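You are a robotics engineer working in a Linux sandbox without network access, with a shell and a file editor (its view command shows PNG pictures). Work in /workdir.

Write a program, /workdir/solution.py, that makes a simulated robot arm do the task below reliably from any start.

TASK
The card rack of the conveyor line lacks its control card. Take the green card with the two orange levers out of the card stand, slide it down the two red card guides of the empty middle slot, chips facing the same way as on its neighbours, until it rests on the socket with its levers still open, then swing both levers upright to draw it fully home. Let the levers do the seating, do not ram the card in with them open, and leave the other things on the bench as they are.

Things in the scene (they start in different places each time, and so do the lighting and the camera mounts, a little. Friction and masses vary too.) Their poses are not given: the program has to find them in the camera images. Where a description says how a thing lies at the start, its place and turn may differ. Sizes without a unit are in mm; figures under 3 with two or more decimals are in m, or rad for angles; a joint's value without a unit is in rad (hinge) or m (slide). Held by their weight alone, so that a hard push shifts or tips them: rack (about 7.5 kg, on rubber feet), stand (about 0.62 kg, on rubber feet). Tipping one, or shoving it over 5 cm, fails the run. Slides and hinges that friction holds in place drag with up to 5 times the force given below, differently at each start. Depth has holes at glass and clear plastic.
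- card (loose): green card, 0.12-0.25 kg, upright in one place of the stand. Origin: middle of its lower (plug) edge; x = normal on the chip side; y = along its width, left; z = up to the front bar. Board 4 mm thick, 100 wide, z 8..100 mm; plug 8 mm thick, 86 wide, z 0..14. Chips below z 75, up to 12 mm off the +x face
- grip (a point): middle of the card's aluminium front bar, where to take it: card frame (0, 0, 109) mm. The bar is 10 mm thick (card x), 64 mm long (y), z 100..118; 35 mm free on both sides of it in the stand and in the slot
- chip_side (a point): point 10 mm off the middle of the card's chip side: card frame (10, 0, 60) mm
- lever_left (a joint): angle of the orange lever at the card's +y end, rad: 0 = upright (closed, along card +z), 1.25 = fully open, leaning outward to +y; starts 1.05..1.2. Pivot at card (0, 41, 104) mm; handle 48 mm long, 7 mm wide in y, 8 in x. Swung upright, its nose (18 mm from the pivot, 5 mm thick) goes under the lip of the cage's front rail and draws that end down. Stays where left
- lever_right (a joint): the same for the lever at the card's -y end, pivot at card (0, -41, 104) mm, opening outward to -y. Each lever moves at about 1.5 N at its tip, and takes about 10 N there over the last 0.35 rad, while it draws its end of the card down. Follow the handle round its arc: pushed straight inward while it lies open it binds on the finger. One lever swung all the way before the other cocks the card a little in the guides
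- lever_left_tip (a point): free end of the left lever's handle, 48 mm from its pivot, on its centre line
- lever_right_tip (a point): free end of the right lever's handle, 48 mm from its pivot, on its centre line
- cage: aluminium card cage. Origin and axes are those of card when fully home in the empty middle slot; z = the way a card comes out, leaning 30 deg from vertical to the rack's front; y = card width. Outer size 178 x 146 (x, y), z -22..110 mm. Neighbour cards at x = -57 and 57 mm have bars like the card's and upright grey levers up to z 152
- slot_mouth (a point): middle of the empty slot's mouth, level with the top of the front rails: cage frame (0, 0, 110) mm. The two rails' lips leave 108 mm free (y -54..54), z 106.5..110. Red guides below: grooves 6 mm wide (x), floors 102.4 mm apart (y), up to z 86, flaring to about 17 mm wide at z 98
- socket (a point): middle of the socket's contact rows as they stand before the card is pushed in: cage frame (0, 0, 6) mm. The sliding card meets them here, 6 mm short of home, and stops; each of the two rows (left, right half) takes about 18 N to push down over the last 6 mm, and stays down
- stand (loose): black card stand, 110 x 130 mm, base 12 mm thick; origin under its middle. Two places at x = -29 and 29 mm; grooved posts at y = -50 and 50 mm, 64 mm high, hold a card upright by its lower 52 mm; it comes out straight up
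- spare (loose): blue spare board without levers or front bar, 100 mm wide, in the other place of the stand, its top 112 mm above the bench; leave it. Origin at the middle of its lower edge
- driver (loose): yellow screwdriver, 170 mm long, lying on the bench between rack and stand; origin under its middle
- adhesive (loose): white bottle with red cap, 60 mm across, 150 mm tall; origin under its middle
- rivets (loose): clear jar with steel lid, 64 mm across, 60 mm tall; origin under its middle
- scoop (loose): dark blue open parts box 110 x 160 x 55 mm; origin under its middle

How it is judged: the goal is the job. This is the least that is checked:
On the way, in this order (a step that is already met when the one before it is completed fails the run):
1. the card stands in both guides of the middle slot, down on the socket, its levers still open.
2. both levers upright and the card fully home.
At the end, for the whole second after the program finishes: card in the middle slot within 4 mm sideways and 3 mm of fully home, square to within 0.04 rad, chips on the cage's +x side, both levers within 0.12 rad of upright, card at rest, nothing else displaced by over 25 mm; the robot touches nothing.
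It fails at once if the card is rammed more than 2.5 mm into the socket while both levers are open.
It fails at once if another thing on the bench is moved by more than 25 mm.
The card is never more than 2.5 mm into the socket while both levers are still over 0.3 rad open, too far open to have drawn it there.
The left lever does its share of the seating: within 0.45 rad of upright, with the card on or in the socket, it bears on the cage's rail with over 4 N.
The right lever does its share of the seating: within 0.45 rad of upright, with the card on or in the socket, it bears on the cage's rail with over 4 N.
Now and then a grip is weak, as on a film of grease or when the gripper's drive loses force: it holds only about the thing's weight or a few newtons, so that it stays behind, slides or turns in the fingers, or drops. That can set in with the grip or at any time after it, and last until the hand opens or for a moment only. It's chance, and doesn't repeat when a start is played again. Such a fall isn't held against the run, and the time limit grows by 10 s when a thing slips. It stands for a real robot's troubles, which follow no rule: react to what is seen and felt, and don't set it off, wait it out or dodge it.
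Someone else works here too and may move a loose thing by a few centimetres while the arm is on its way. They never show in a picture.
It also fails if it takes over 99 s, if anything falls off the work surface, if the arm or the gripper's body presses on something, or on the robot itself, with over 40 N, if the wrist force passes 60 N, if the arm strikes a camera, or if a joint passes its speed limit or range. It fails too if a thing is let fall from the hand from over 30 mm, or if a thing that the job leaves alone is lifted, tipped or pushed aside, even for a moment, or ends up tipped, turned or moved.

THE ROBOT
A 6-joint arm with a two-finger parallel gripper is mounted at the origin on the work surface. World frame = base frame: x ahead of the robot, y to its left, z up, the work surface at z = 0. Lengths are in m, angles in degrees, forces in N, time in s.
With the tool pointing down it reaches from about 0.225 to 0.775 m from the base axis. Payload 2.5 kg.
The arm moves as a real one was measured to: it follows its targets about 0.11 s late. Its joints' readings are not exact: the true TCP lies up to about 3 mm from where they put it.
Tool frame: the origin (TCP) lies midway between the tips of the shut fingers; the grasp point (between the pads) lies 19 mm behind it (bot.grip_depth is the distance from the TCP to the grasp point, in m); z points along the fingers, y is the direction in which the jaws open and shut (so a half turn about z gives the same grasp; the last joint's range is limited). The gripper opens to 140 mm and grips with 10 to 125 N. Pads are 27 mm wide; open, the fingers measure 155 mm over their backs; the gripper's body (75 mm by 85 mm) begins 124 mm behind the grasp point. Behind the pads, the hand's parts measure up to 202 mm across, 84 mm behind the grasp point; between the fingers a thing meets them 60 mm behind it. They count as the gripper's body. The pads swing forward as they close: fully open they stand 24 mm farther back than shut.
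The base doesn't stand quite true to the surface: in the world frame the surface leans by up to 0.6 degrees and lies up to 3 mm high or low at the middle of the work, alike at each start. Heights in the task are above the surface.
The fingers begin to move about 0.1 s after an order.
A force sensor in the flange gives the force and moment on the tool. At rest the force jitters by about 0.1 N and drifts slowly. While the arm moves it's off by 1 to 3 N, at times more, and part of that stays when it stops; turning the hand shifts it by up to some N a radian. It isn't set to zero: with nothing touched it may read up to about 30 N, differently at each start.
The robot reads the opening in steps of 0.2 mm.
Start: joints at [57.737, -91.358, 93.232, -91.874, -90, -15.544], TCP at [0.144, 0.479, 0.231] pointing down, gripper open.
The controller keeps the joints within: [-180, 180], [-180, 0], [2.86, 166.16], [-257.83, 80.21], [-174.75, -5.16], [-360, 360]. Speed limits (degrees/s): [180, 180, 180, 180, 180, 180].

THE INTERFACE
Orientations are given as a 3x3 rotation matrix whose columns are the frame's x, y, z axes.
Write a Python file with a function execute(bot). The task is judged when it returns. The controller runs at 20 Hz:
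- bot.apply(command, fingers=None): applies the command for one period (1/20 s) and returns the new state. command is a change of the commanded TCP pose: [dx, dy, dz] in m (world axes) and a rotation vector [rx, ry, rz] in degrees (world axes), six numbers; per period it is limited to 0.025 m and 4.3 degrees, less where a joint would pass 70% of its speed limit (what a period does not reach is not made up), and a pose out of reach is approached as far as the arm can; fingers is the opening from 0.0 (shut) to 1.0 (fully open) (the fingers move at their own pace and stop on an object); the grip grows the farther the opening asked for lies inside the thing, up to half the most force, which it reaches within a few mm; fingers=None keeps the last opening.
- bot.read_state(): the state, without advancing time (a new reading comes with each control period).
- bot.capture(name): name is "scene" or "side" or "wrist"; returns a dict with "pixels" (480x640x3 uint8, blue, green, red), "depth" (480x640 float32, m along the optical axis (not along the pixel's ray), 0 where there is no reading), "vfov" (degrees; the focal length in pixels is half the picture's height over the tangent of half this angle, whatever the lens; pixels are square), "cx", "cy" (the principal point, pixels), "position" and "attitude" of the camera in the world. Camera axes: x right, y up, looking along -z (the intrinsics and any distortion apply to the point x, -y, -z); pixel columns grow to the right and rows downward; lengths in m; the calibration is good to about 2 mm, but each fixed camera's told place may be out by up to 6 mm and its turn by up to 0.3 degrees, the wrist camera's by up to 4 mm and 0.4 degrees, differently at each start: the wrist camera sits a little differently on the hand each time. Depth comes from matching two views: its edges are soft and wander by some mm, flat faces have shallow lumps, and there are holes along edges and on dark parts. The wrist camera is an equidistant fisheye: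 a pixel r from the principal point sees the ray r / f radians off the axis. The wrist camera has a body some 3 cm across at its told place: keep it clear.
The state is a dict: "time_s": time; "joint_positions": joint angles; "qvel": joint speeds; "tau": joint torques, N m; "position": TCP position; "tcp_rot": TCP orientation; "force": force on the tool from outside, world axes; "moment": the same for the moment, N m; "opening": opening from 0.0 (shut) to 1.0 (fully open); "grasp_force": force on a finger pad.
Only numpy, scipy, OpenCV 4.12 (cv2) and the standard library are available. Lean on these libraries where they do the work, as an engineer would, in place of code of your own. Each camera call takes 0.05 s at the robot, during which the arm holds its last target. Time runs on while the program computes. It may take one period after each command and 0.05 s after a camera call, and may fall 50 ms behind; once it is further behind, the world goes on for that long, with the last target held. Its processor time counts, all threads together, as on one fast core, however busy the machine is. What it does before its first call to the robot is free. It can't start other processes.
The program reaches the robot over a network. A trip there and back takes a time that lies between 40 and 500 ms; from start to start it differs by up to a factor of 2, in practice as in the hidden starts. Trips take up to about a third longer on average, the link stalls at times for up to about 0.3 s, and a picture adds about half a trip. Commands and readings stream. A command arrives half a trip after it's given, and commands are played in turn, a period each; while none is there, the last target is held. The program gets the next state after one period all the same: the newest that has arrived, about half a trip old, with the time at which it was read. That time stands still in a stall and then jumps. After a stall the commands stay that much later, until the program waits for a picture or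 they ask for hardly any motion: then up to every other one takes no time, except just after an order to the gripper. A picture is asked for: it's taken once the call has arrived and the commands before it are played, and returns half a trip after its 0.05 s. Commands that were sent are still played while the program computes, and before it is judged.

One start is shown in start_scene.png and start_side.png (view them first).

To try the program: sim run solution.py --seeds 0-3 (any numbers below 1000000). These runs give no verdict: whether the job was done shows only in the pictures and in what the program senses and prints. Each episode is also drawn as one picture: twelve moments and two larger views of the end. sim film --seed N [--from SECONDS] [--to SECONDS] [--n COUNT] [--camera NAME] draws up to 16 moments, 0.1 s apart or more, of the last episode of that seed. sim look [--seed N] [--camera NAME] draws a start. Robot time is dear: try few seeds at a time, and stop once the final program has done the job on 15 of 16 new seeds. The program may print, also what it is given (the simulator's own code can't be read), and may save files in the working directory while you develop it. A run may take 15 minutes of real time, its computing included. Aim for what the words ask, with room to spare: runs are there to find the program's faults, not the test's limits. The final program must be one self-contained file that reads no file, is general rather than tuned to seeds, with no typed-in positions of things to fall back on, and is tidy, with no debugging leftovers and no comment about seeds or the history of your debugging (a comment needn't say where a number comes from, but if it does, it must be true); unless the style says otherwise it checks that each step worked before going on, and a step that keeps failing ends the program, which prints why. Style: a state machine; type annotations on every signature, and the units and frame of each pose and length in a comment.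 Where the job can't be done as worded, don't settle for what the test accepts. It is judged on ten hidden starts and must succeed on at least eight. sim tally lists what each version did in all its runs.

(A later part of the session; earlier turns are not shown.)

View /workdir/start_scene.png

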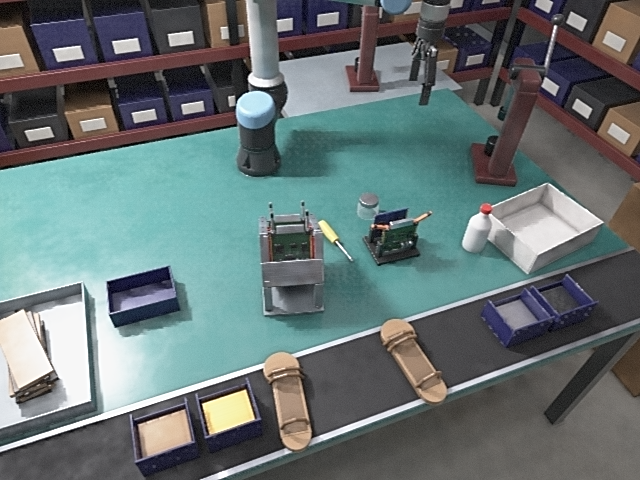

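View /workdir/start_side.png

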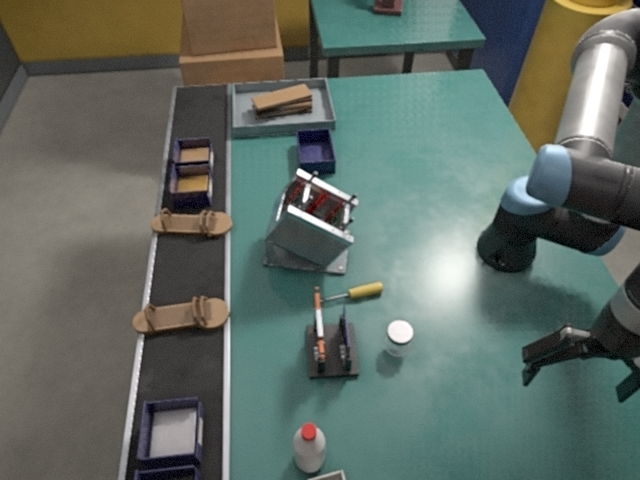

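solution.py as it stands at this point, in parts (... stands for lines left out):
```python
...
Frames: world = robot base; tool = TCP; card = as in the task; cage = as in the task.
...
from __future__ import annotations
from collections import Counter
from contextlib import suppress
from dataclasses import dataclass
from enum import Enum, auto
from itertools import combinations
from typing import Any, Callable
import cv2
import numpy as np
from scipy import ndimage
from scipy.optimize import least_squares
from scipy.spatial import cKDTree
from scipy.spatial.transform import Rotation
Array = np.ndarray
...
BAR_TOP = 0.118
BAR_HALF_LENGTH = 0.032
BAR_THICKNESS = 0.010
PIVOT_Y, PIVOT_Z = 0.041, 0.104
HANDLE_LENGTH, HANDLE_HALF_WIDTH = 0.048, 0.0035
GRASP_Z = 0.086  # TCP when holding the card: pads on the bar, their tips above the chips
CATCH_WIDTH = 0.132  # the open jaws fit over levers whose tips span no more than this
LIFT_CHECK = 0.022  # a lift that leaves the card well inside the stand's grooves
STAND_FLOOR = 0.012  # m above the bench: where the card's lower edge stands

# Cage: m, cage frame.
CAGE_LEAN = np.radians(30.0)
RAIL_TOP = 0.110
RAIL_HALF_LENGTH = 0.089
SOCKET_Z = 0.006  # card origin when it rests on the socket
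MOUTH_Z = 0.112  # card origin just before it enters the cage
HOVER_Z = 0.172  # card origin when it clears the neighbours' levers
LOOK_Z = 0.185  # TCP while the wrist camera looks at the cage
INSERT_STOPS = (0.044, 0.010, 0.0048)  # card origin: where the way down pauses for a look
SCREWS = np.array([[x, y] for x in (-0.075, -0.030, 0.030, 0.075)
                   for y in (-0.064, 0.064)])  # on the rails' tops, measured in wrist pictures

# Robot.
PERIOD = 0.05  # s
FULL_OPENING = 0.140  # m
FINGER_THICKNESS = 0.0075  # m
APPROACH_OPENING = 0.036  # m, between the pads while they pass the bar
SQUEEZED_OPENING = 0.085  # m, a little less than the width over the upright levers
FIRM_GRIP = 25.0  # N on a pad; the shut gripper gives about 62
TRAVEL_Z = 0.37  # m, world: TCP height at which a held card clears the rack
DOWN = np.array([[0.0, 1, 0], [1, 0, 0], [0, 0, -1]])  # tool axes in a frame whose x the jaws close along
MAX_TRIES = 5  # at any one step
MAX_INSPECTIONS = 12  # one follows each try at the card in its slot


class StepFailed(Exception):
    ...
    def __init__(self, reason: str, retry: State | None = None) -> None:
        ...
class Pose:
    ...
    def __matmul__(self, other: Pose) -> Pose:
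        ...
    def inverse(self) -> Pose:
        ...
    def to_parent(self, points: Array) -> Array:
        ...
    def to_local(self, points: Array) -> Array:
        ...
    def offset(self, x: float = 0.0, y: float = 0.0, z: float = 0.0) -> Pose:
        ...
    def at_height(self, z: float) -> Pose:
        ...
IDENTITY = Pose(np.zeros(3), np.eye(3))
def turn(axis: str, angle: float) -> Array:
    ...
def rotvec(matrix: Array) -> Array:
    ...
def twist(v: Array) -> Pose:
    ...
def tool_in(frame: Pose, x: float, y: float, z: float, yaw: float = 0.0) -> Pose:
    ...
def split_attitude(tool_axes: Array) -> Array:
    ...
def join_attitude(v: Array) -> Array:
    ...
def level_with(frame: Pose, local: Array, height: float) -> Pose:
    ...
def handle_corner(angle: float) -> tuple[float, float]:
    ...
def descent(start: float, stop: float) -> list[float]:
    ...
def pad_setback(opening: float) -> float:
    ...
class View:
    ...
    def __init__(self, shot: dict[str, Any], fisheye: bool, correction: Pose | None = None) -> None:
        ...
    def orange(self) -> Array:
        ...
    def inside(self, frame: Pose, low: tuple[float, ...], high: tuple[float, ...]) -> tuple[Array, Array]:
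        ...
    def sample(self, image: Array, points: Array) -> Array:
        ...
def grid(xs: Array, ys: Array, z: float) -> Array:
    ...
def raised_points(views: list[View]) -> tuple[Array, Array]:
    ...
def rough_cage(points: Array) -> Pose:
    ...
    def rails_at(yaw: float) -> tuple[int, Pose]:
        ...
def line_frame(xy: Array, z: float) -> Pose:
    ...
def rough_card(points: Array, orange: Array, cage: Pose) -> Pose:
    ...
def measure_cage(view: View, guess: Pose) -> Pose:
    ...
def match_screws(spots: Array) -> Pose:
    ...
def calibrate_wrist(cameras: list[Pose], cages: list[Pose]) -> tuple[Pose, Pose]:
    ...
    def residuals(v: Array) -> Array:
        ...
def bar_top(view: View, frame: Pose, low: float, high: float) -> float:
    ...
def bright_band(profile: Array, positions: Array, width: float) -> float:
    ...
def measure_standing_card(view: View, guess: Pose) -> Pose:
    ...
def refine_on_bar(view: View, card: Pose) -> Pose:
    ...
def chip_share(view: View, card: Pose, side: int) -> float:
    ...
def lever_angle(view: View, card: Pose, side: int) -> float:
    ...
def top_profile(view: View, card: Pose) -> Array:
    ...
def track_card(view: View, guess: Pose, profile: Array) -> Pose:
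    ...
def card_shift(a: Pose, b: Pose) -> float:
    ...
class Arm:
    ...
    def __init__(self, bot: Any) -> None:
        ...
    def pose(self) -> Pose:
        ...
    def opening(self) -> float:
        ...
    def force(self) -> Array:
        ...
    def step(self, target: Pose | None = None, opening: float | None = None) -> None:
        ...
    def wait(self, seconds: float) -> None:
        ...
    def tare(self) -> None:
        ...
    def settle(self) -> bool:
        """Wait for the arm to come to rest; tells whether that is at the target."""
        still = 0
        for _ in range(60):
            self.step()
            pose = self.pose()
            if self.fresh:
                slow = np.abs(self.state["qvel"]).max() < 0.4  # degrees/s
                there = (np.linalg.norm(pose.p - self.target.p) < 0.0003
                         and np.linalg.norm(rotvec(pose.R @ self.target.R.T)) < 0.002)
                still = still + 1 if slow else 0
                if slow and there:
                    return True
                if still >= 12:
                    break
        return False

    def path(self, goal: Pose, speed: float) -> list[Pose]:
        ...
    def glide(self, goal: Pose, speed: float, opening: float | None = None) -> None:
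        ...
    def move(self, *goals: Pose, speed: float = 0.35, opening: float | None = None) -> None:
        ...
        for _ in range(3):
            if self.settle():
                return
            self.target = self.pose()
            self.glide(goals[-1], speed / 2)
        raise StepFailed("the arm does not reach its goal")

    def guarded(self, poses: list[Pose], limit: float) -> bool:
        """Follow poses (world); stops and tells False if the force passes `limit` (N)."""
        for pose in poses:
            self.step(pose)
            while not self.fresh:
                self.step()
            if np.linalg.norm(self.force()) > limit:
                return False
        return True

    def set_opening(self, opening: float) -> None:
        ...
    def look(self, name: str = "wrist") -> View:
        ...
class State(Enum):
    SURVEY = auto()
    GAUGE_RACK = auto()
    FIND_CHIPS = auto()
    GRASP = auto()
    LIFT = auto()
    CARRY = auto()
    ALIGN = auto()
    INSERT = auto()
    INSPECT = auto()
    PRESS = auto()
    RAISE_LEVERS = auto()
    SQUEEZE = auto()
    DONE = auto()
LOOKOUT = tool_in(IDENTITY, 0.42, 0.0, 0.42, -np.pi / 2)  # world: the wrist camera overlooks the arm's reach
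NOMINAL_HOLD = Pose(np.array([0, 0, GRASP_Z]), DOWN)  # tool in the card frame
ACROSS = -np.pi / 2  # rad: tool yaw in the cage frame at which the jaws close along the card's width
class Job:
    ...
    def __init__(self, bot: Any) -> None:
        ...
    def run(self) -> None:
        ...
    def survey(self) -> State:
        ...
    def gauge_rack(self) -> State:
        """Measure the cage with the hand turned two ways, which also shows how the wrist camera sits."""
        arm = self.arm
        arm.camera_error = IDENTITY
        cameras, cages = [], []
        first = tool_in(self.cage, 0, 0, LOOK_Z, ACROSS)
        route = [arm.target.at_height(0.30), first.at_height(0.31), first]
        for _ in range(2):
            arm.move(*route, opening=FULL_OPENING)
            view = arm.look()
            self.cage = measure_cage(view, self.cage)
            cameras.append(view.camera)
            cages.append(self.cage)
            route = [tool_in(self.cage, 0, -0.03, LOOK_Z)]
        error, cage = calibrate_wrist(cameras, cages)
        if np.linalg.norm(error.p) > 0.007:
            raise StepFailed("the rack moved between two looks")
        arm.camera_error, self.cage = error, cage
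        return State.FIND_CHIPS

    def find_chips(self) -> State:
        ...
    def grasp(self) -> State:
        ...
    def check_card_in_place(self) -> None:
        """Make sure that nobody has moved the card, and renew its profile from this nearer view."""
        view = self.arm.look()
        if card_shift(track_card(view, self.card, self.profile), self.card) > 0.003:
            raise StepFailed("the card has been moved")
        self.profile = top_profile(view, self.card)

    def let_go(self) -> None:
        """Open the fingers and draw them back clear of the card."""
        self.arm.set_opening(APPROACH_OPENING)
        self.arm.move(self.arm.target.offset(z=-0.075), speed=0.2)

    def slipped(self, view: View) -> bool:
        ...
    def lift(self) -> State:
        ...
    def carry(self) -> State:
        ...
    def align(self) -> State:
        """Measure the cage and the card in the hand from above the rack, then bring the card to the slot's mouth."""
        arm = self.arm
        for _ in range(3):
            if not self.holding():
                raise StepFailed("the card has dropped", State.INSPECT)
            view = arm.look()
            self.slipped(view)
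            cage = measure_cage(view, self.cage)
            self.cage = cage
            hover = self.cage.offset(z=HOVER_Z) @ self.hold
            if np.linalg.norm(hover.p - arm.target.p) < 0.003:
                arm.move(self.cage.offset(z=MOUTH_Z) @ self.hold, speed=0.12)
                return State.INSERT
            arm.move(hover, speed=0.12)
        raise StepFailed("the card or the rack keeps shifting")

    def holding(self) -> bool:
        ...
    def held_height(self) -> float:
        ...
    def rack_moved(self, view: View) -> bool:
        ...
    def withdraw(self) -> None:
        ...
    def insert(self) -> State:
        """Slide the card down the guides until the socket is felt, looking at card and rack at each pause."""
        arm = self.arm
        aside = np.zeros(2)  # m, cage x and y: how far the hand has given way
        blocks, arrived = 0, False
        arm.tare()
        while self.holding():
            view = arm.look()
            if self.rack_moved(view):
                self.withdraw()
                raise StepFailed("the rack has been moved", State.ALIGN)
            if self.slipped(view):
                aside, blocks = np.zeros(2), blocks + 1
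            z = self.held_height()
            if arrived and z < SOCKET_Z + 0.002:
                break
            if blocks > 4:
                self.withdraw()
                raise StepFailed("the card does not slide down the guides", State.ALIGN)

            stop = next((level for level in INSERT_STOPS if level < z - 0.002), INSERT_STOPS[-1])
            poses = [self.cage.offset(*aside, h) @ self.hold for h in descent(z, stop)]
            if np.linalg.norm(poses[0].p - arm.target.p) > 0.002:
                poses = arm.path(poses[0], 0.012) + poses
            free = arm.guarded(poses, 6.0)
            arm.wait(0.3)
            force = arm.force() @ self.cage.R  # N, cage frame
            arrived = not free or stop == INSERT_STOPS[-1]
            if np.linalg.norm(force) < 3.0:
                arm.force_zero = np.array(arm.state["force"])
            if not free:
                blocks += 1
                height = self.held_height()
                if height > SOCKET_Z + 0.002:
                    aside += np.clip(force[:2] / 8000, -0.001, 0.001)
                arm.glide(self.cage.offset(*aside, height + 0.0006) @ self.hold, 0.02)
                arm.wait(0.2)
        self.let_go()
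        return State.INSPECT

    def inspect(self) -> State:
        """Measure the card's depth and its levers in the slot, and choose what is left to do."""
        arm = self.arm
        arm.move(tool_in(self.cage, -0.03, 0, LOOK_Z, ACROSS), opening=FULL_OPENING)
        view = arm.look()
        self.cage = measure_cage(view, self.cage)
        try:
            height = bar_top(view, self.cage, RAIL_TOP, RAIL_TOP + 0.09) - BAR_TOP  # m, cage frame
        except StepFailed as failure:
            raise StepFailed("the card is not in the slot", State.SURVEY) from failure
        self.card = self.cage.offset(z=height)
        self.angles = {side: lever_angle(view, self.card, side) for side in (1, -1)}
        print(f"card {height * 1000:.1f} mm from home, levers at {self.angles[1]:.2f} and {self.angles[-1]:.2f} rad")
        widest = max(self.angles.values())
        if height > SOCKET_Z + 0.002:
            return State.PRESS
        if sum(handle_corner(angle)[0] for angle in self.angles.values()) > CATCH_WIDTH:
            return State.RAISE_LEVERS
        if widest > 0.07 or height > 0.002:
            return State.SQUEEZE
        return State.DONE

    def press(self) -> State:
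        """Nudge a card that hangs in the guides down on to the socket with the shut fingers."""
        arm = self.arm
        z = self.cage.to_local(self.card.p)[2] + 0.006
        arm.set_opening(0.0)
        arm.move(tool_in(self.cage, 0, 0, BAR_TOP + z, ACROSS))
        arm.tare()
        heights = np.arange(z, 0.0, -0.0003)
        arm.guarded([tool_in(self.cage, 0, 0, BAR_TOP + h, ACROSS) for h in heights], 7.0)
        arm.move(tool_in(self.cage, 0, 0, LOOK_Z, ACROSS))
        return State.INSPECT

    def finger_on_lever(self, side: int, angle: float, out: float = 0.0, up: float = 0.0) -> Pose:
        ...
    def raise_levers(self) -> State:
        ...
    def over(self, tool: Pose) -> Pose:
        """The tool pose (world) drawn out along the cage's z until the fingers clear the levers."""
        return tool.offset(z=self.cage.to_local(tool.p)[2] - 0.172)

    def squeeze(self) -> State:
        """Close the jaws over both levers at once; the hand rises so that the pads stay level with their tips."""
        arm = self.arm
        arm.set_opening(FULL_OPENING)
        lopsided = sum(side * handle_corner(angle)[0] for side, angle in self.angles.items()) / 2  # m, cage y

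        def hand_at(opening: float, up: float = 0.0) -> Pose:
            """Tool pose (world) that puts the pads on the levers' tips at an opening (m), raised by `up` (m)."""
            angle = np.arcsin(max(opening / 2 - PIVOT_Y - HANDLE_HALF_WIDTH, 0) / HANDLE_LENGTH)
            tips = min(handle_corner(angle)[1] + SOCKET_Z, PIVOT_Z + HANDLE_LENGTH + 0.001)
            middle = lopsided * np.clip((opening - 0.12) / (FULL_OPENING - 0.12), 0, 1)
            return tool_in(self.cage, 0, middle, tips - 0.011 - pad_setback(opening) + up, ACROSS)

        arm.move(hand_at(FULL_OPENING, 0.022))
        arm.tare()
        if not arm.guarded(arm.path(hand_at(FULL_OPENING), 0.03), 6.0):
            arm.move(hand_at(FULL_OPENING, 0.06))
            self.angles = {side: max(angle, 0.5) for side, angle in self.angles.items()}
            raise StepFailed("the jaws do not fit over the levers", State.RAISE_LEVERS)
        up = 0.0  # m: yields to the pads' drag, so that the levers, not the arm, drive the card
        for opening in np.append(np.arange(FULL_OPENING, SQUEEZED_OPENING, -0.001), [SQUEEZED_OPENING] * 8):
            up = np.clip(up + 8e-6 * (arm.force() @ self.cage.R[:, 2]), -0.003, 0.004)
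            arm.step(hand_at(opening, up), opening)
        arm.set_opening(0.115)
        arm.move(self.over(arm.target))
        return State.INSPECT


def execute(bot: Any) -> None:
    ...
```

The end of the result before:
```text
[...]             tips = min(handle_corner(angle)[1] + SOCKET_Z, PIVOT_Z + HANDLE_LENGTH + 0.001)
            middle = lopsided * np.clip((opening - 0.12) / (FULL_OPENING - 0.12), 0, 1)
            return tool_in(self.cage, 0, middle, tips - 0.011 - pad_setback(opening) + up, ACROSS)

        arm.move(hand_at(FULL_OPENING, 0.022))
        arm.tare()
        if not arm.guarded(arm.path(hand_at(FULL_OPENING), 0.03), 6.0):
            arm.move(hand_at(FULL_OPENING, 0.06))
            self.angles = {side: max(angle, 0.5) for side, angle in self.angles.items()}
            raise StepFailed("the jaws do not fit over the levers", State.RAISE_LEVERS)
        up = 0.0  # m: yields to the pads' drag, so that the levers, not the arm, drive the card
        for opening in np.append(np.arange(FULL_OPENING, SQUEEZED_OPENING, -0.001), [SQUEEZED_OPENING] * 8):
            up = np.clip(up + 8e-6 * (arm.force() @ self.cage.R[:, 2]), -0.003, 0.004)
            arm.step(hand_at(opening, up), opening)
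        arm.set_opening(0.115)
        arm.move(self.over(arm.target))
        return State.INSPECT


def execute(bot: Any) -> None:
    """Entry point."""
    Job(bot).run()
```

```bash
cd /workdir; cat > p7.py <<'E'
s=open('solution.py').read()
def rep(a,b):
    global s
    assert s.count(a)==1,a
    s=s.replace(a,b)
rep("if still >= 12:","if still >= 16:")
rep('''    def guarded(self, poses: list[Pose], limit: float) -> bool:
        """Follow poses (world); stops and tells False if the force passes `limit` (N)."""''','''    def guarded(self, poses: list[Pose], limit: float, proviso: Callable[[], bool] | None = None) -> bool:
        """Follow poses (world); stops and tells False if the force passes `limit` (N) or the proviso fails."""''')
rep("if np.linalg.norm(self.force()) > limit:","if np.linalg.norm(self.force()) > limit or (proviso and not proviso()):")
rep("free = arm.guarded(poses, 6.0)","free = arm.guarded(poses, 6.0, self.holding)")
rep("""            cage = measure_cage(view, self.cage)
            self.cage = cage
            hover""","""            self.cage = measure_cage(view, self.cage)
            hover""")
rep("np.arange(z, 0.0, -0.0003)","np.arange(z, 0.0, -0.0002)")
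rep("z = self.cage.to_local(self.card.p)[2] + 0.006","z = self.cage.to_local(self.card.p)[2] + 0.006  # m: the finger tips start this far above a seated bar")
rep("""            arm.step(hand_at(opening, up), opening)
""","""            arm.step(hand_at(opening, up), opening)
            if np.linalg.norm(arm.force()) > 35.0:
                break
""")
rep("        arm.set_opening(0.115)\n","        arm.set_opening(min(arm.opening() + 0.03, FULL_OPENING))\n")
rep("self.cage.to_local(tool.p)[2] - 0.172)","self.cage.to_local(tool.p)[2] - HOVER_Z)")
rep("HOVER_Z = 0.172  # card origin when it clears the neighbours' levers","HOVER_Z = 0.172  # a card or a finger tip at this height clears all the levers")
rep("""aside += np.clip(force[:2] / 8000, -0.001, 0.001)""","""aside += np.clip(force[:2] / ARM_STIFFNESS, -0.001, 0.001)""")
rep("FIRM_GRIP = ","ARM_STIFFNESS = 8000.0  # N/m, roughly, at the held card\nFIRM_GRIP = ")
rep("""                height = self.held_height()
""","""                height = self.held_height()  # m, cage frame
""")
rep("""            z = self.held_height()
            if arrived""","""            z = self.held_height()  # m, cage frame
            if arrived""")
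rep('''    def let_go(self)''','''    def let_go(self)''')
open('solution.py','w').write(s)
E
python3 p7.py; cat > inj.py <<'E'

_rc=rough_card; _n=[0,0]
def rough_card(p,o,c):
    _n[0]+=1
    if _n[0]==1: raise StepFailed('injected')
    return _rc(p,o,c)@Pose(np.zeros(3),turn('z',np.pi))
_so=Arm.set_opening
def so(self,o):
    if o==0.0:
        _n[1]+=1
        if _n[1]==1: o=0.0115
    _so(self,o)
Arm.set_opening=so
E
cat solution.py inj.py rec.py > devi.py; sim run devi.py --seeds 12; sim run solution.py --seeds 100-103
```

```text
seed 12: ran (79.89 s, 0.18 s of it while the program computed)
  peaks (forces smoothed over 0.04 s; joint_speed as a share of its limit): {'wrist_N': 13.8, 'joint_speed': 0.52}
  printed:
      0.0 s  SURVEY
    SURVEY failed: injected
      0.0 s  SURVEY
      4.1 s  GAUGE_RACK
      9.9 s  FIND_CHIPS
     16.4 s  GRASP
     24.5 s  LIFT
    the card has moved 21.6 mm in the fingers
    LIFT failed: the card slipped in the fingers
     27.1 s  GRASP
     32.8 s  LIFT
     33.7 s  CARRY
     39.0 s  ALIGN
     40.4 s  INSERT
     54.5 s  INSPECT
    card 5.7 mm from home, levers at 1.11 and 1.01 rad
     56.8 s  RAISE_LEVERS
     68.8 s  INSPECT
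    card 5.7 mm from home, levers at 0.42 and 0.33 rad
     70.1 s  SQUEEZE
     77.5 s  INSPECT
    card 0.4 mm from home, levers at 0.00 and -0.01 rad
    The card is home and both levers are upright.
    key 1.2988
seed 12 drawn, picture: /workdir/pics/film_20_12.png
1 run
seed 100: ran (70.88 s, 0.29 s of it while the program computed)
  peaks (forces smoothed over 0.04 s; joint_speed as a share of its limit): {'wrist_N': 14.44, 'joint_speed': 0.48}
  printed:
      0.0 s  SURVEY
      0.0 s  GAUGE_RACK
      6.5 s  FIND_CHIPS
     10.6 s  GRASP
     16.2 s  LIFT
    the card has moved 21.6 mm in the fingers
    LIFT failed: the card slipped in the fingers
     18.9 s  GRASP
     24.0 s  LIFT
     25.0 s  CARRY
     29.9 s  ALIGN
     31.2 s  INSERT
     45.9 s  INSPECT
    card 5.7 mm from home, levers at 1.05 and 1.10 rad
     48.2 s  RAISE_LEVERS
     60.6 s  INSPECT
    card 5.7 mm from home, levers at 0.36 and 0.43 rad
     61.7 s  SQUEEZE
     68.6 s  INSPECT
    card 0.3 mm from home, levers at -0.01 and -0.01 rad
    The card is home and both levers are upright.
seed 101: ran (63.7 s, 0.47 s of it while the program computed)
  peaks (forces smoothed over 0.04 s; joint_speed as a share of its limit): {'wrist_N': 16.86, 'joint_speed': 0.45}
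  printed:
      0.0 s  SURVEY
      0.0 s  GAUGE_RACK
      7.9 s  FIND_CHIPS
     12.1 s  GRASP
     18.1 s  LIFT
     19.0 s  CARRY
     23.0 s  ALIGN
     24.5 s  INSERT
     38.5 s  INSPECT
    card 5.8 mm from home, levers at 1.03 and 1.08 rad
     40.8 s  RAISE_LEVERS
     53.0 s  INSPECT
    card 5.7 mm from home, levers at 0.42 and 0.44 rad
     54.1 s  SQUEEZE
     61.2 s  INSPECT
    card 0.4 mm from home, levers at 0.01 and -0.03 rad
    The card is home and both levers are upright.
seed 102: ran (70.91 s, 0.55 s of it while the program computed)
  peaks (forces smoothed over 0.04 s; joint_speed as a share of its limit): {'wrist_N': 20.05, 'joint_speed': 0.41}; upsets: ['rack was moved 26 mm at 26.3 s']
  printed:
      0.0 s  SURVEY
      0.0 s  GAUGE_RACK
      6.4 s  FIND_CHIPS
     11.3 s  GRASP
     17.1 s  LIFT
     18.2 s  CARRY
     22.9 s  ALIGN
     24.4 s  INSERT
    INSERT failed: the rack has been moved
     30.1 s  ALIGN
     32.8 s  INSERT
     46.2 s  INSPECT
    card 5.7 mm from home, levers at 1.01 and 1.07 rad
     48.5 s  RAISE_LEVERS
     60.5 s  INSPECT
    card 5.6 mm from home, levers at 0.43 and 0.33 rad
     61.6 s  SQUEEZE
     68.6 s  INSPECT
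    card 0.4 mm from home, levers at 0.00 and -0.02 rad
    The card is home and both levers are upright.
seed 103: ran (61.86 s, 0.17 s of it while the program computed)
  peaks (forces smoothed over 0.04 s; joint_speed as a share of its limit): {'wrist_N': 15.67, 'joint_speed': 0.5}; upsets: ['rack was moved 18 mm at 5.2 s']
  printed:
      0.0 s  SURVEY
      0.0 s  GAUGE_RACK
      8.2 s  FIND_CHIPS
     11.8 s  GRASP
     17.4 s  LIFT
     18.4 s  CARRY
     22.0 s  ALIGN
     23.5 s  INSERT
     36.6 s  INSPECT
    card 5.8 mm from home, levers at 0.99 and 1.11 rad
     38.9 s  RAISE_LEVERS
     51.5 s  INSPECT
    card 5.7 mm from home, levers at 0.43 and 0.35 rad
     52.5 s  SQUEEZE
     59.4 s  INSPECT
    card 0.4 mm from home, levers at 0.00 and -0.03 rad
    The card is home and both levers are upright.
seed 100 drawn, picture: /workdir/pics/film_24_100.png
seed 101 drawn, picture: /workdir/pics/film_24_101.png
seed 102 drawn, picture: /workdir/pics/film_24_102.png
seed 103 drawn, picture: /workdir/pics/film_24_103.png
4 run
```

View /workdir/pics/film_24_102.png

```bash
cd /workdir; cat > brief.sh <<'E'
sim run solution.py --seeds $1 2>&1 | grep -v '^ *[0-9.]* s  [A-Z_]*$' | grep -v 'printed:'
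E
sh brief.sh 104-107
```

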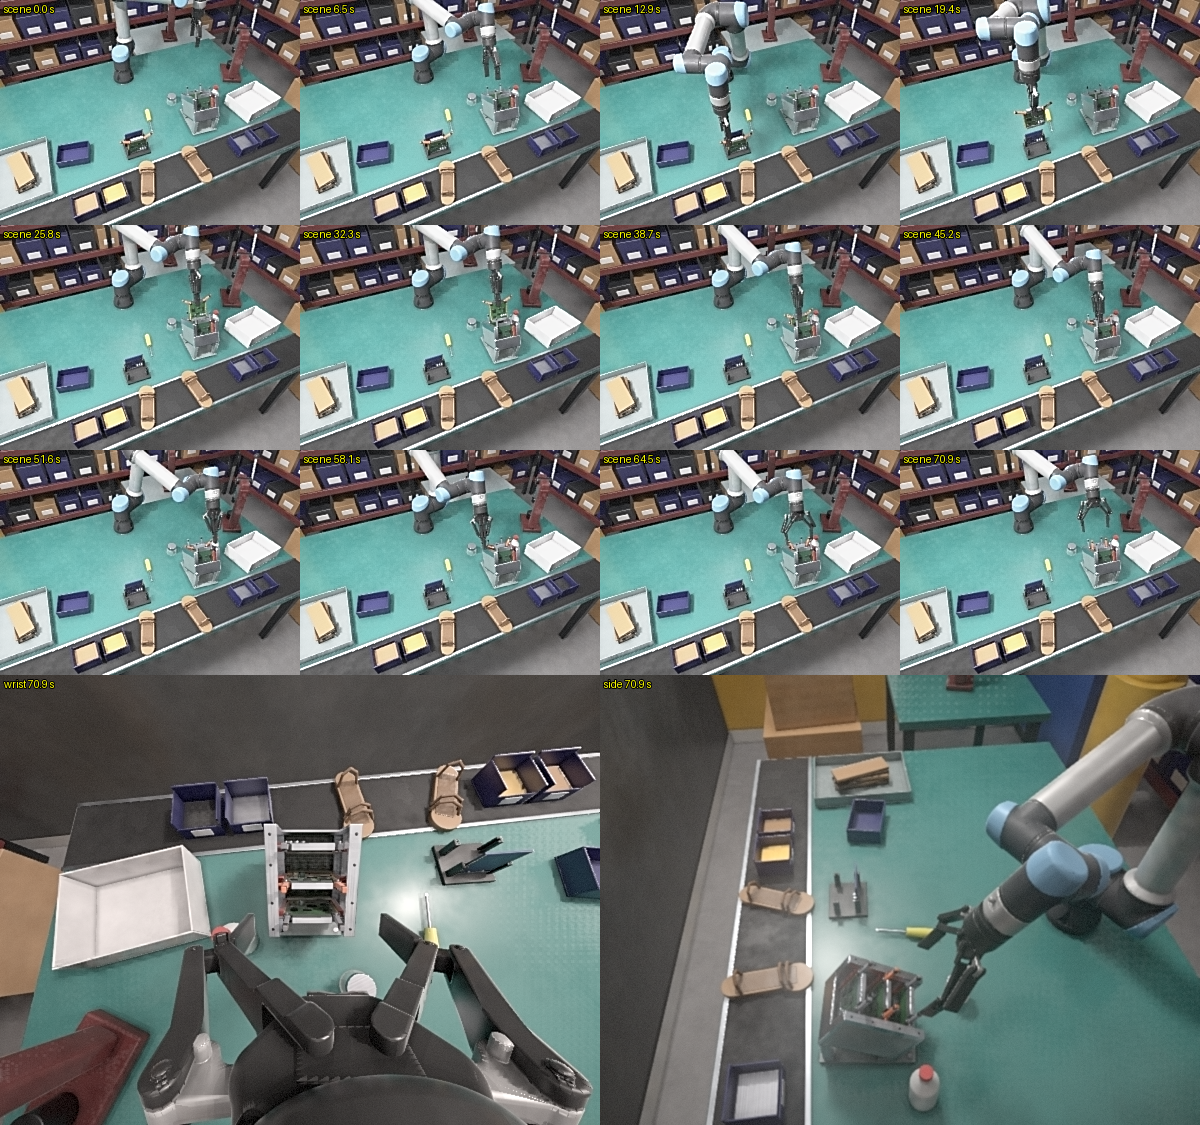

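```text
seed 104: ran (62.98 s, 0.23 s of it while the program computed)
  peaks (forces smoothed over 0.04 s; joint_speed as a share of its limit): {'wrist_N': 12.71, 'joint_speed': 0.41}
    card 5.7 mm from home, levers at 1.01 and 1.10 rad
    card 5.8 mm from home, levers at 0.42 and 0.43 rad
    card 0.3 mm from home, levers at -0.01 and -0.04 rad
    The card is home and both levers are upright.
seed 105: ran (75.83 s, 0.53 s of it while the program computed)
  peaks (forces smoothed over 0.04 s; joint_speed as a share of its limit): {'wrist_N': 14.07, 'joint_speed': 0.41}; upsets: ['rack was moved 29 mm at 30.9 s']
    INSERT failed: the rack has been moved
    card 5.7 mm from home, levers at 1.04 and 1.07 rad
    card 5.8 mm from home, levers at 0.43 and 0.42 rad
    card 0.5 mm from home, levers at -0.01 and -0.03 rad
    The card is home and both levers are upright.
seed 106: ran (68.22 s, 0.26 s of it while the program computed)
  peaks (forces smoothed over 0.04 s; joint_speed as a share of its limit): {'wrist_N': 18.74, 'joint_speed': 0.42}
    card 5.7 mm from home, levers at 1.11 and 1.09 rad
    card 5.7 mm from home, levers at 0.38 and 0.40 rad
    card 0.3 mm from home, levers at -0.01 and -0.01 rad
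    The card is home and both levers are upright.
seed 107: ran (63.98 s, 0.12 s of it while the program computed)
  peaks (forces smoothed over 0.04 s; joint_speed as a share of its limit): {'wrist_N': 22.72, 'joint_speed': 0.42}
    card 5.7 mm from home, levers at 1.03 and 1.00 rad
    card 5.8 mm from home, levers at 0.41 and 0.45 rad
    card 0.4 mm from home, levers at -0.01 and -0.03 rad
    The card is home and both levers are upright.
seed 104 drawn, picture: /workdir/pics/film_28_104.png
seed 105 drawn, picture: /workdir/pics/film_28_105.png
seed 106 drawn, picture: /workdir/pics/film_28_106.png
seed 107 drawn, picture: /workdir/pics/film_28_107.png
4 run
```

```bash
cd /workdir; sh brief.sh 108-111
```

```text
seed 108: ran (64.16 s, 0.35 s of it while the program computed)
  peaks (forces smoothed over 0.04 s; joint_speed as a share of its limit): {'wrist_N': 13.97, 'joint_speed': 0.42}; upsets: ['rack was moved 27 mm at 5.3 s']
    the card has moved 1.6 mm in the fingers
    card 5.7 mm from home, levers at 1.09 and 1.03 rad
    card 5.7 mm from home, levers at 0.45 and 0.33 rad
    card 0.3 mm from home, levers at -0.00 and -0.02 rad
    The card is home and both levers are upright.
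seed 109: ran (62.38 s, 0.28 s of it while the program computed)
  peaks (forces smoothed over 0.04 s; joint_speed as a share of its limit): {'wrist_N': 20.57, 'joint_speed': 0.53}
    card 5.7 mm from home, levers at 1.00 and 1.04 rad
    card 5.8 mm from home, levers at 0.44 and 0.40 rad
    card 0.5 mm from home, levers at -0.01 and -0.02 rad
    The card is home and both levers are upright.
seed 110: ran (64.68 s, 0.42 s of it while the program computed)
  peaks (forces smoothed over 0.04 s; joint_speed as a share of its limit): {'wrist_N': 14.7, 'joint_speed': 0.4}
    card 5.8 mm from home, levers at 1.09 and 1.07 rad
    card 5.8 mm from home, levers at 0.45 and 0.32 rad
    card 0.4 mm from home, levers at -0.00 and -0.03 rad
    The card is home and both levers are upright.
seed 111: ran (79.08 s, 0.18 s of it while the program computed)
  peaks (forces smoothed over 0.04 s; joint_speed as a share of its limit): {'wrist_N': 12.96, 'joint_speed': 0.42}
    the card has moved 21.7 mm in the fingers
    LIFT failed: the card slipped in the fingers
    the card has moved 21.5 mm in the fingers
    LIFT failed: the card slipped in the fingers
    card 5.7 mm from home, levers at 1.06 and 1.08 rad
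    card 5.6 mm from home, levers at 0.43 and 0.42 rad
    card 0.4 mm from home, levers at -0.02 and -0.03 rad
    The card is home and both levers are upright.
seed 108 drawn, picture: /workdir/pics/film_32_108.png
seed 109 drawn, picture: /workdir/pics/film_32_109.png
seed 110 drawn, picture: /workdir/pics/film_32_110.png
seed 111 drawn, picture: /workdir/pics/film_32_111.png
4 run
```

```bash
cd /workdir; sim film --seed 111 --from 15 --to 36 --n 12 --camera wrist; sh brief.sh 112-115
```

```text
picture: /workdir/pics/part_2_111.png
seed 112: ran (69.42 s, 0.23 s of it while the program computed)
  peaks (forces smoothed over 0.04 s; joint_speed as a share of its limit): {'wrist_N': 14.79, 'joint_speed': 0.45}
    SURVEY failed: no upright card with two orange levers is in sight
    card 5.8 mm from home, levers at 1.09 and 1.13 rad
    card 5.7 mm from home, levers at 0.32 and 0.43 rad
    card 0.3 mm from home, levers at -0.01 and -0.01 rad
    The card is home and both levers are upright.
seed 113: ran (67.33 s, 0.35 s of it while the program computed)
  peaks (forces smoothed over 0.04 s; joint_speed as a share of its limit): {'wrist_N': 21.44, 'joint_speed': 0.41}
    card 5.8 mm from home, levers at 1.10 and 1.03 rad
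    card 5.7 mm from home, levers at 0.43 and 0.44 rad
    card 0.3 mm from home, levers at -0.01 and -0.03 rad
    The card is home and both levers are upright.
seed 114: ran (62.38 s, 0.14 s of it while the program computed)
  peaks (forces smoothed over 0.04 s; joint_speed as a share of its limit): {'wrist_N': 16.5, 'joint_speed': 0.47}
    card 5.7 mm from home, levers at 0.99 and 1.12 rad
    card 5.7 mm from home, levers at 0.42 and 0.32 rad
    card 0.3 mm from home, levers at -0.00 and -0.02 rad
    The card is home and both levers are upright.
seed 115: ran (65.38 s, 0.23 s of it while the program computed)
  peaks (forces smoothed over 0.04 s; joint_speed as a share of its limit): {'wrist_N': 18.29, 'joint_speed': 0.69}
    card 5.8 mm from home, levers at 1.11 and 1.11 rad
    card 5.8 mm from home, levers at 0.37 and 0.42 rad
    card 0.3 mm from home, levers at -0.01 and -0.02 rad
    The card is home and both levers are upright.
seed 112 drawn, picture: /workdir/pics/film_36_112.png
seed 113 drawn, picture: /workdir/pics/film_36_113.png
seed 114 drawn, picture: /workdir/pics/film_36_114.png
seed 115 drawn, picture: /workdir/pics/film_36_115.png
4 run
```

View /workdir/pics/part_2_111.png

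```bash
cd /workdir; python3 -c "
import cv2,glob,numpy as np
im=[cv2.resize(cv2.imread(glob.glob(f'pics/film_*_{s}.png')[0])[790:990,190:430],(480,400),interpolation=2) for s in range(100,116)]
cv2.imwrite('m.png',np.vstack([np.hstack(im[i:i+4]) for i in range(0,16,4)]))"
sim tally; python3 - <<'E'
import ast
t=ast.parse(open('/workdir/solution.py').read())
for n in ast.walk(t):
    if isinstance(n,ast.FunctionDef) and (n.returns is None or any(a.annotation is None and a.arg!='self' for a in n.args.args)): print('unannotated',n.name)
E
grep -n "print(\|open(\|seed" solution.py; awk 'length>120' solution.py
```

View /workdir/m.png

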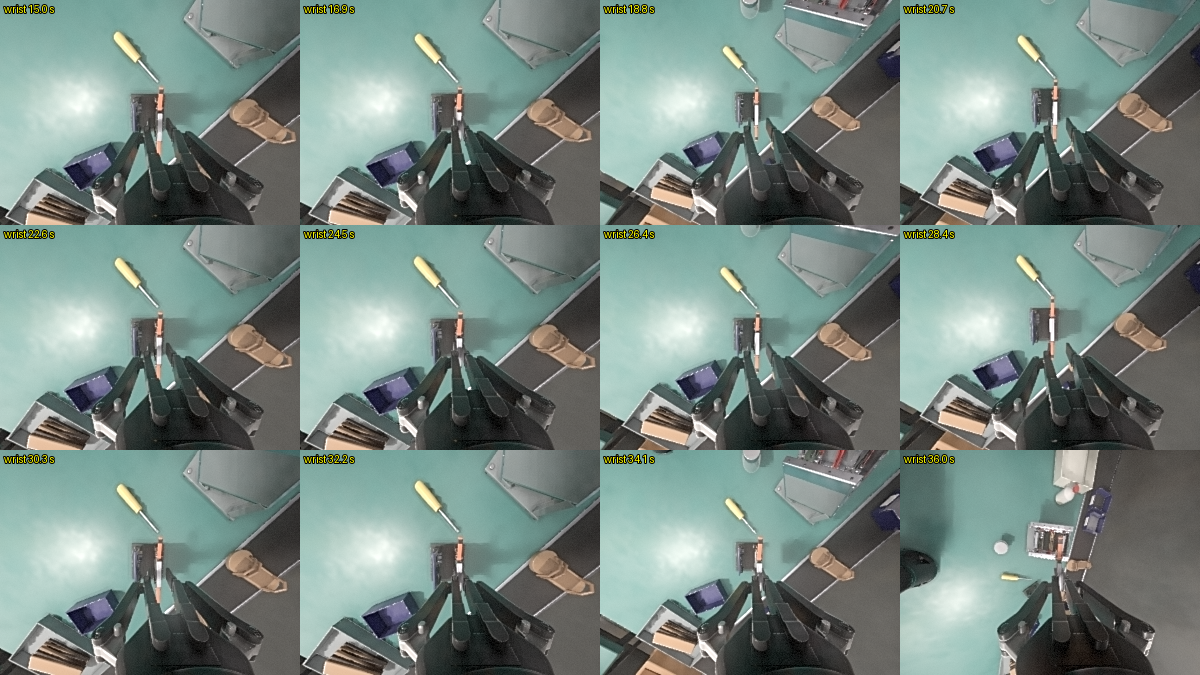

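```text
version 1, e0.py: 4 runs, on seeds 0-3; peak wrist force 0 N, highest fall 0 mm, largest shift of a thing to be left alone 0 mm
version 2, e1.py: 1 runs, on seeds 1; peak wrist force 2 N, highest fall 0 mm, largest shift of a thing to be left alone 0 mm
version 3, dev.py: 1 runs, on seeds 1; peak wrist force 42 N, highest fall 1 mm, largest shift of a thing to be left alone 0 mm
version 4, dev.py: 1 runs, on seeds 1; peak wrist force 20 N, highest fall 0 mm, largest shift of a thing to be left alone 0 mm
version 5, dev.py: 4 runs, on seeds 2-5; peak wrist force 19 N, highest fall 0 mm, largest shift of a thing to be left alone 0 mm
version 6, dev.py: 4 runs, on seeds 6-9; peak wrist force 32 N, highest fall 0 mm, largest shift of a thing to be left alone 0 mm
version 7, dev.py: 4 runs, on seeds 6,8,10-11; peak wrist force 17 N, highest fall 0 mm, largest shift of a thing to be left alone 0 mm
version 8, devi.py: 1 runs, on seeds 12; peak wrist force 14 N, highest fall 0 mm, largest shift of a thing to be left alone 0 mm
version 9, solution.py as it stands: 16 runs, on seeds 100-115; peak wrist force 23 N, highest fall 0 mm, largest shift of a thing to be left alone 1 mm
629:            print(f"{self.arm.state['time_s']:5.1f} s  {state.name}")
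634:                print(f"{state.name} failed: {failure}")
637:                print(f"Giving up after {self.visits[state]} tries at {state.name}: {reason}")
639:        print("The card is home and both levers are upright.")
742:        print(f"the card has moved {shift * 1000:.1f} mm in the fingers")
860:        print(f"card {height * 1000:.1f} mm from home, levers at {self.angles[1]:.2f} and {self.angles[-1]:.2f} rad")
```

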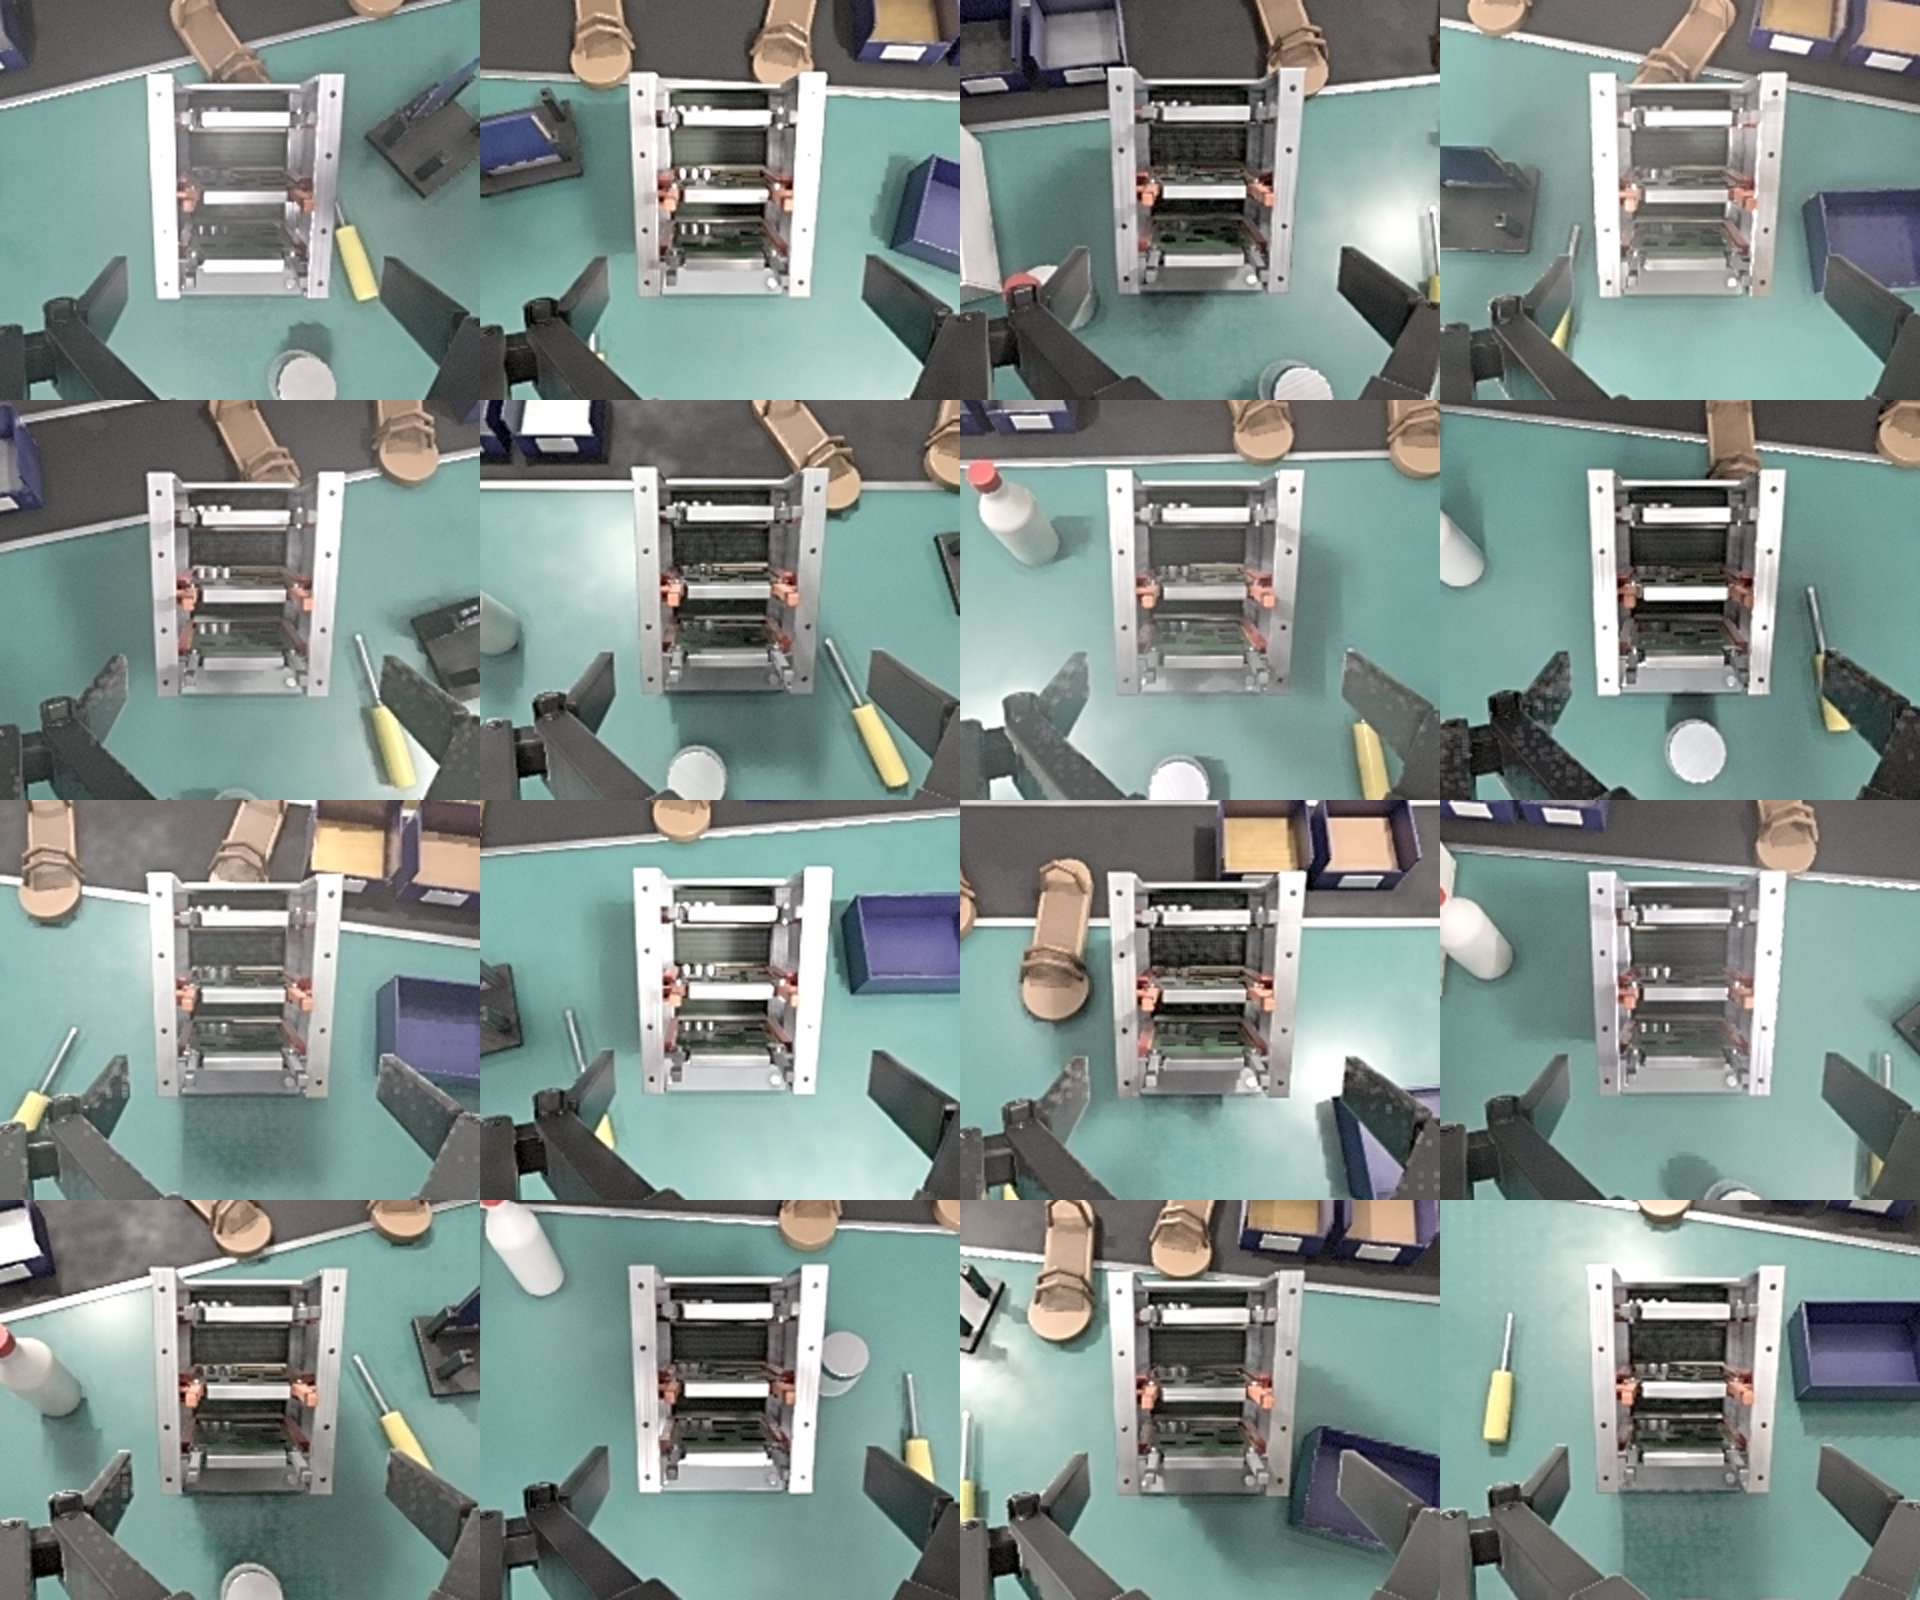

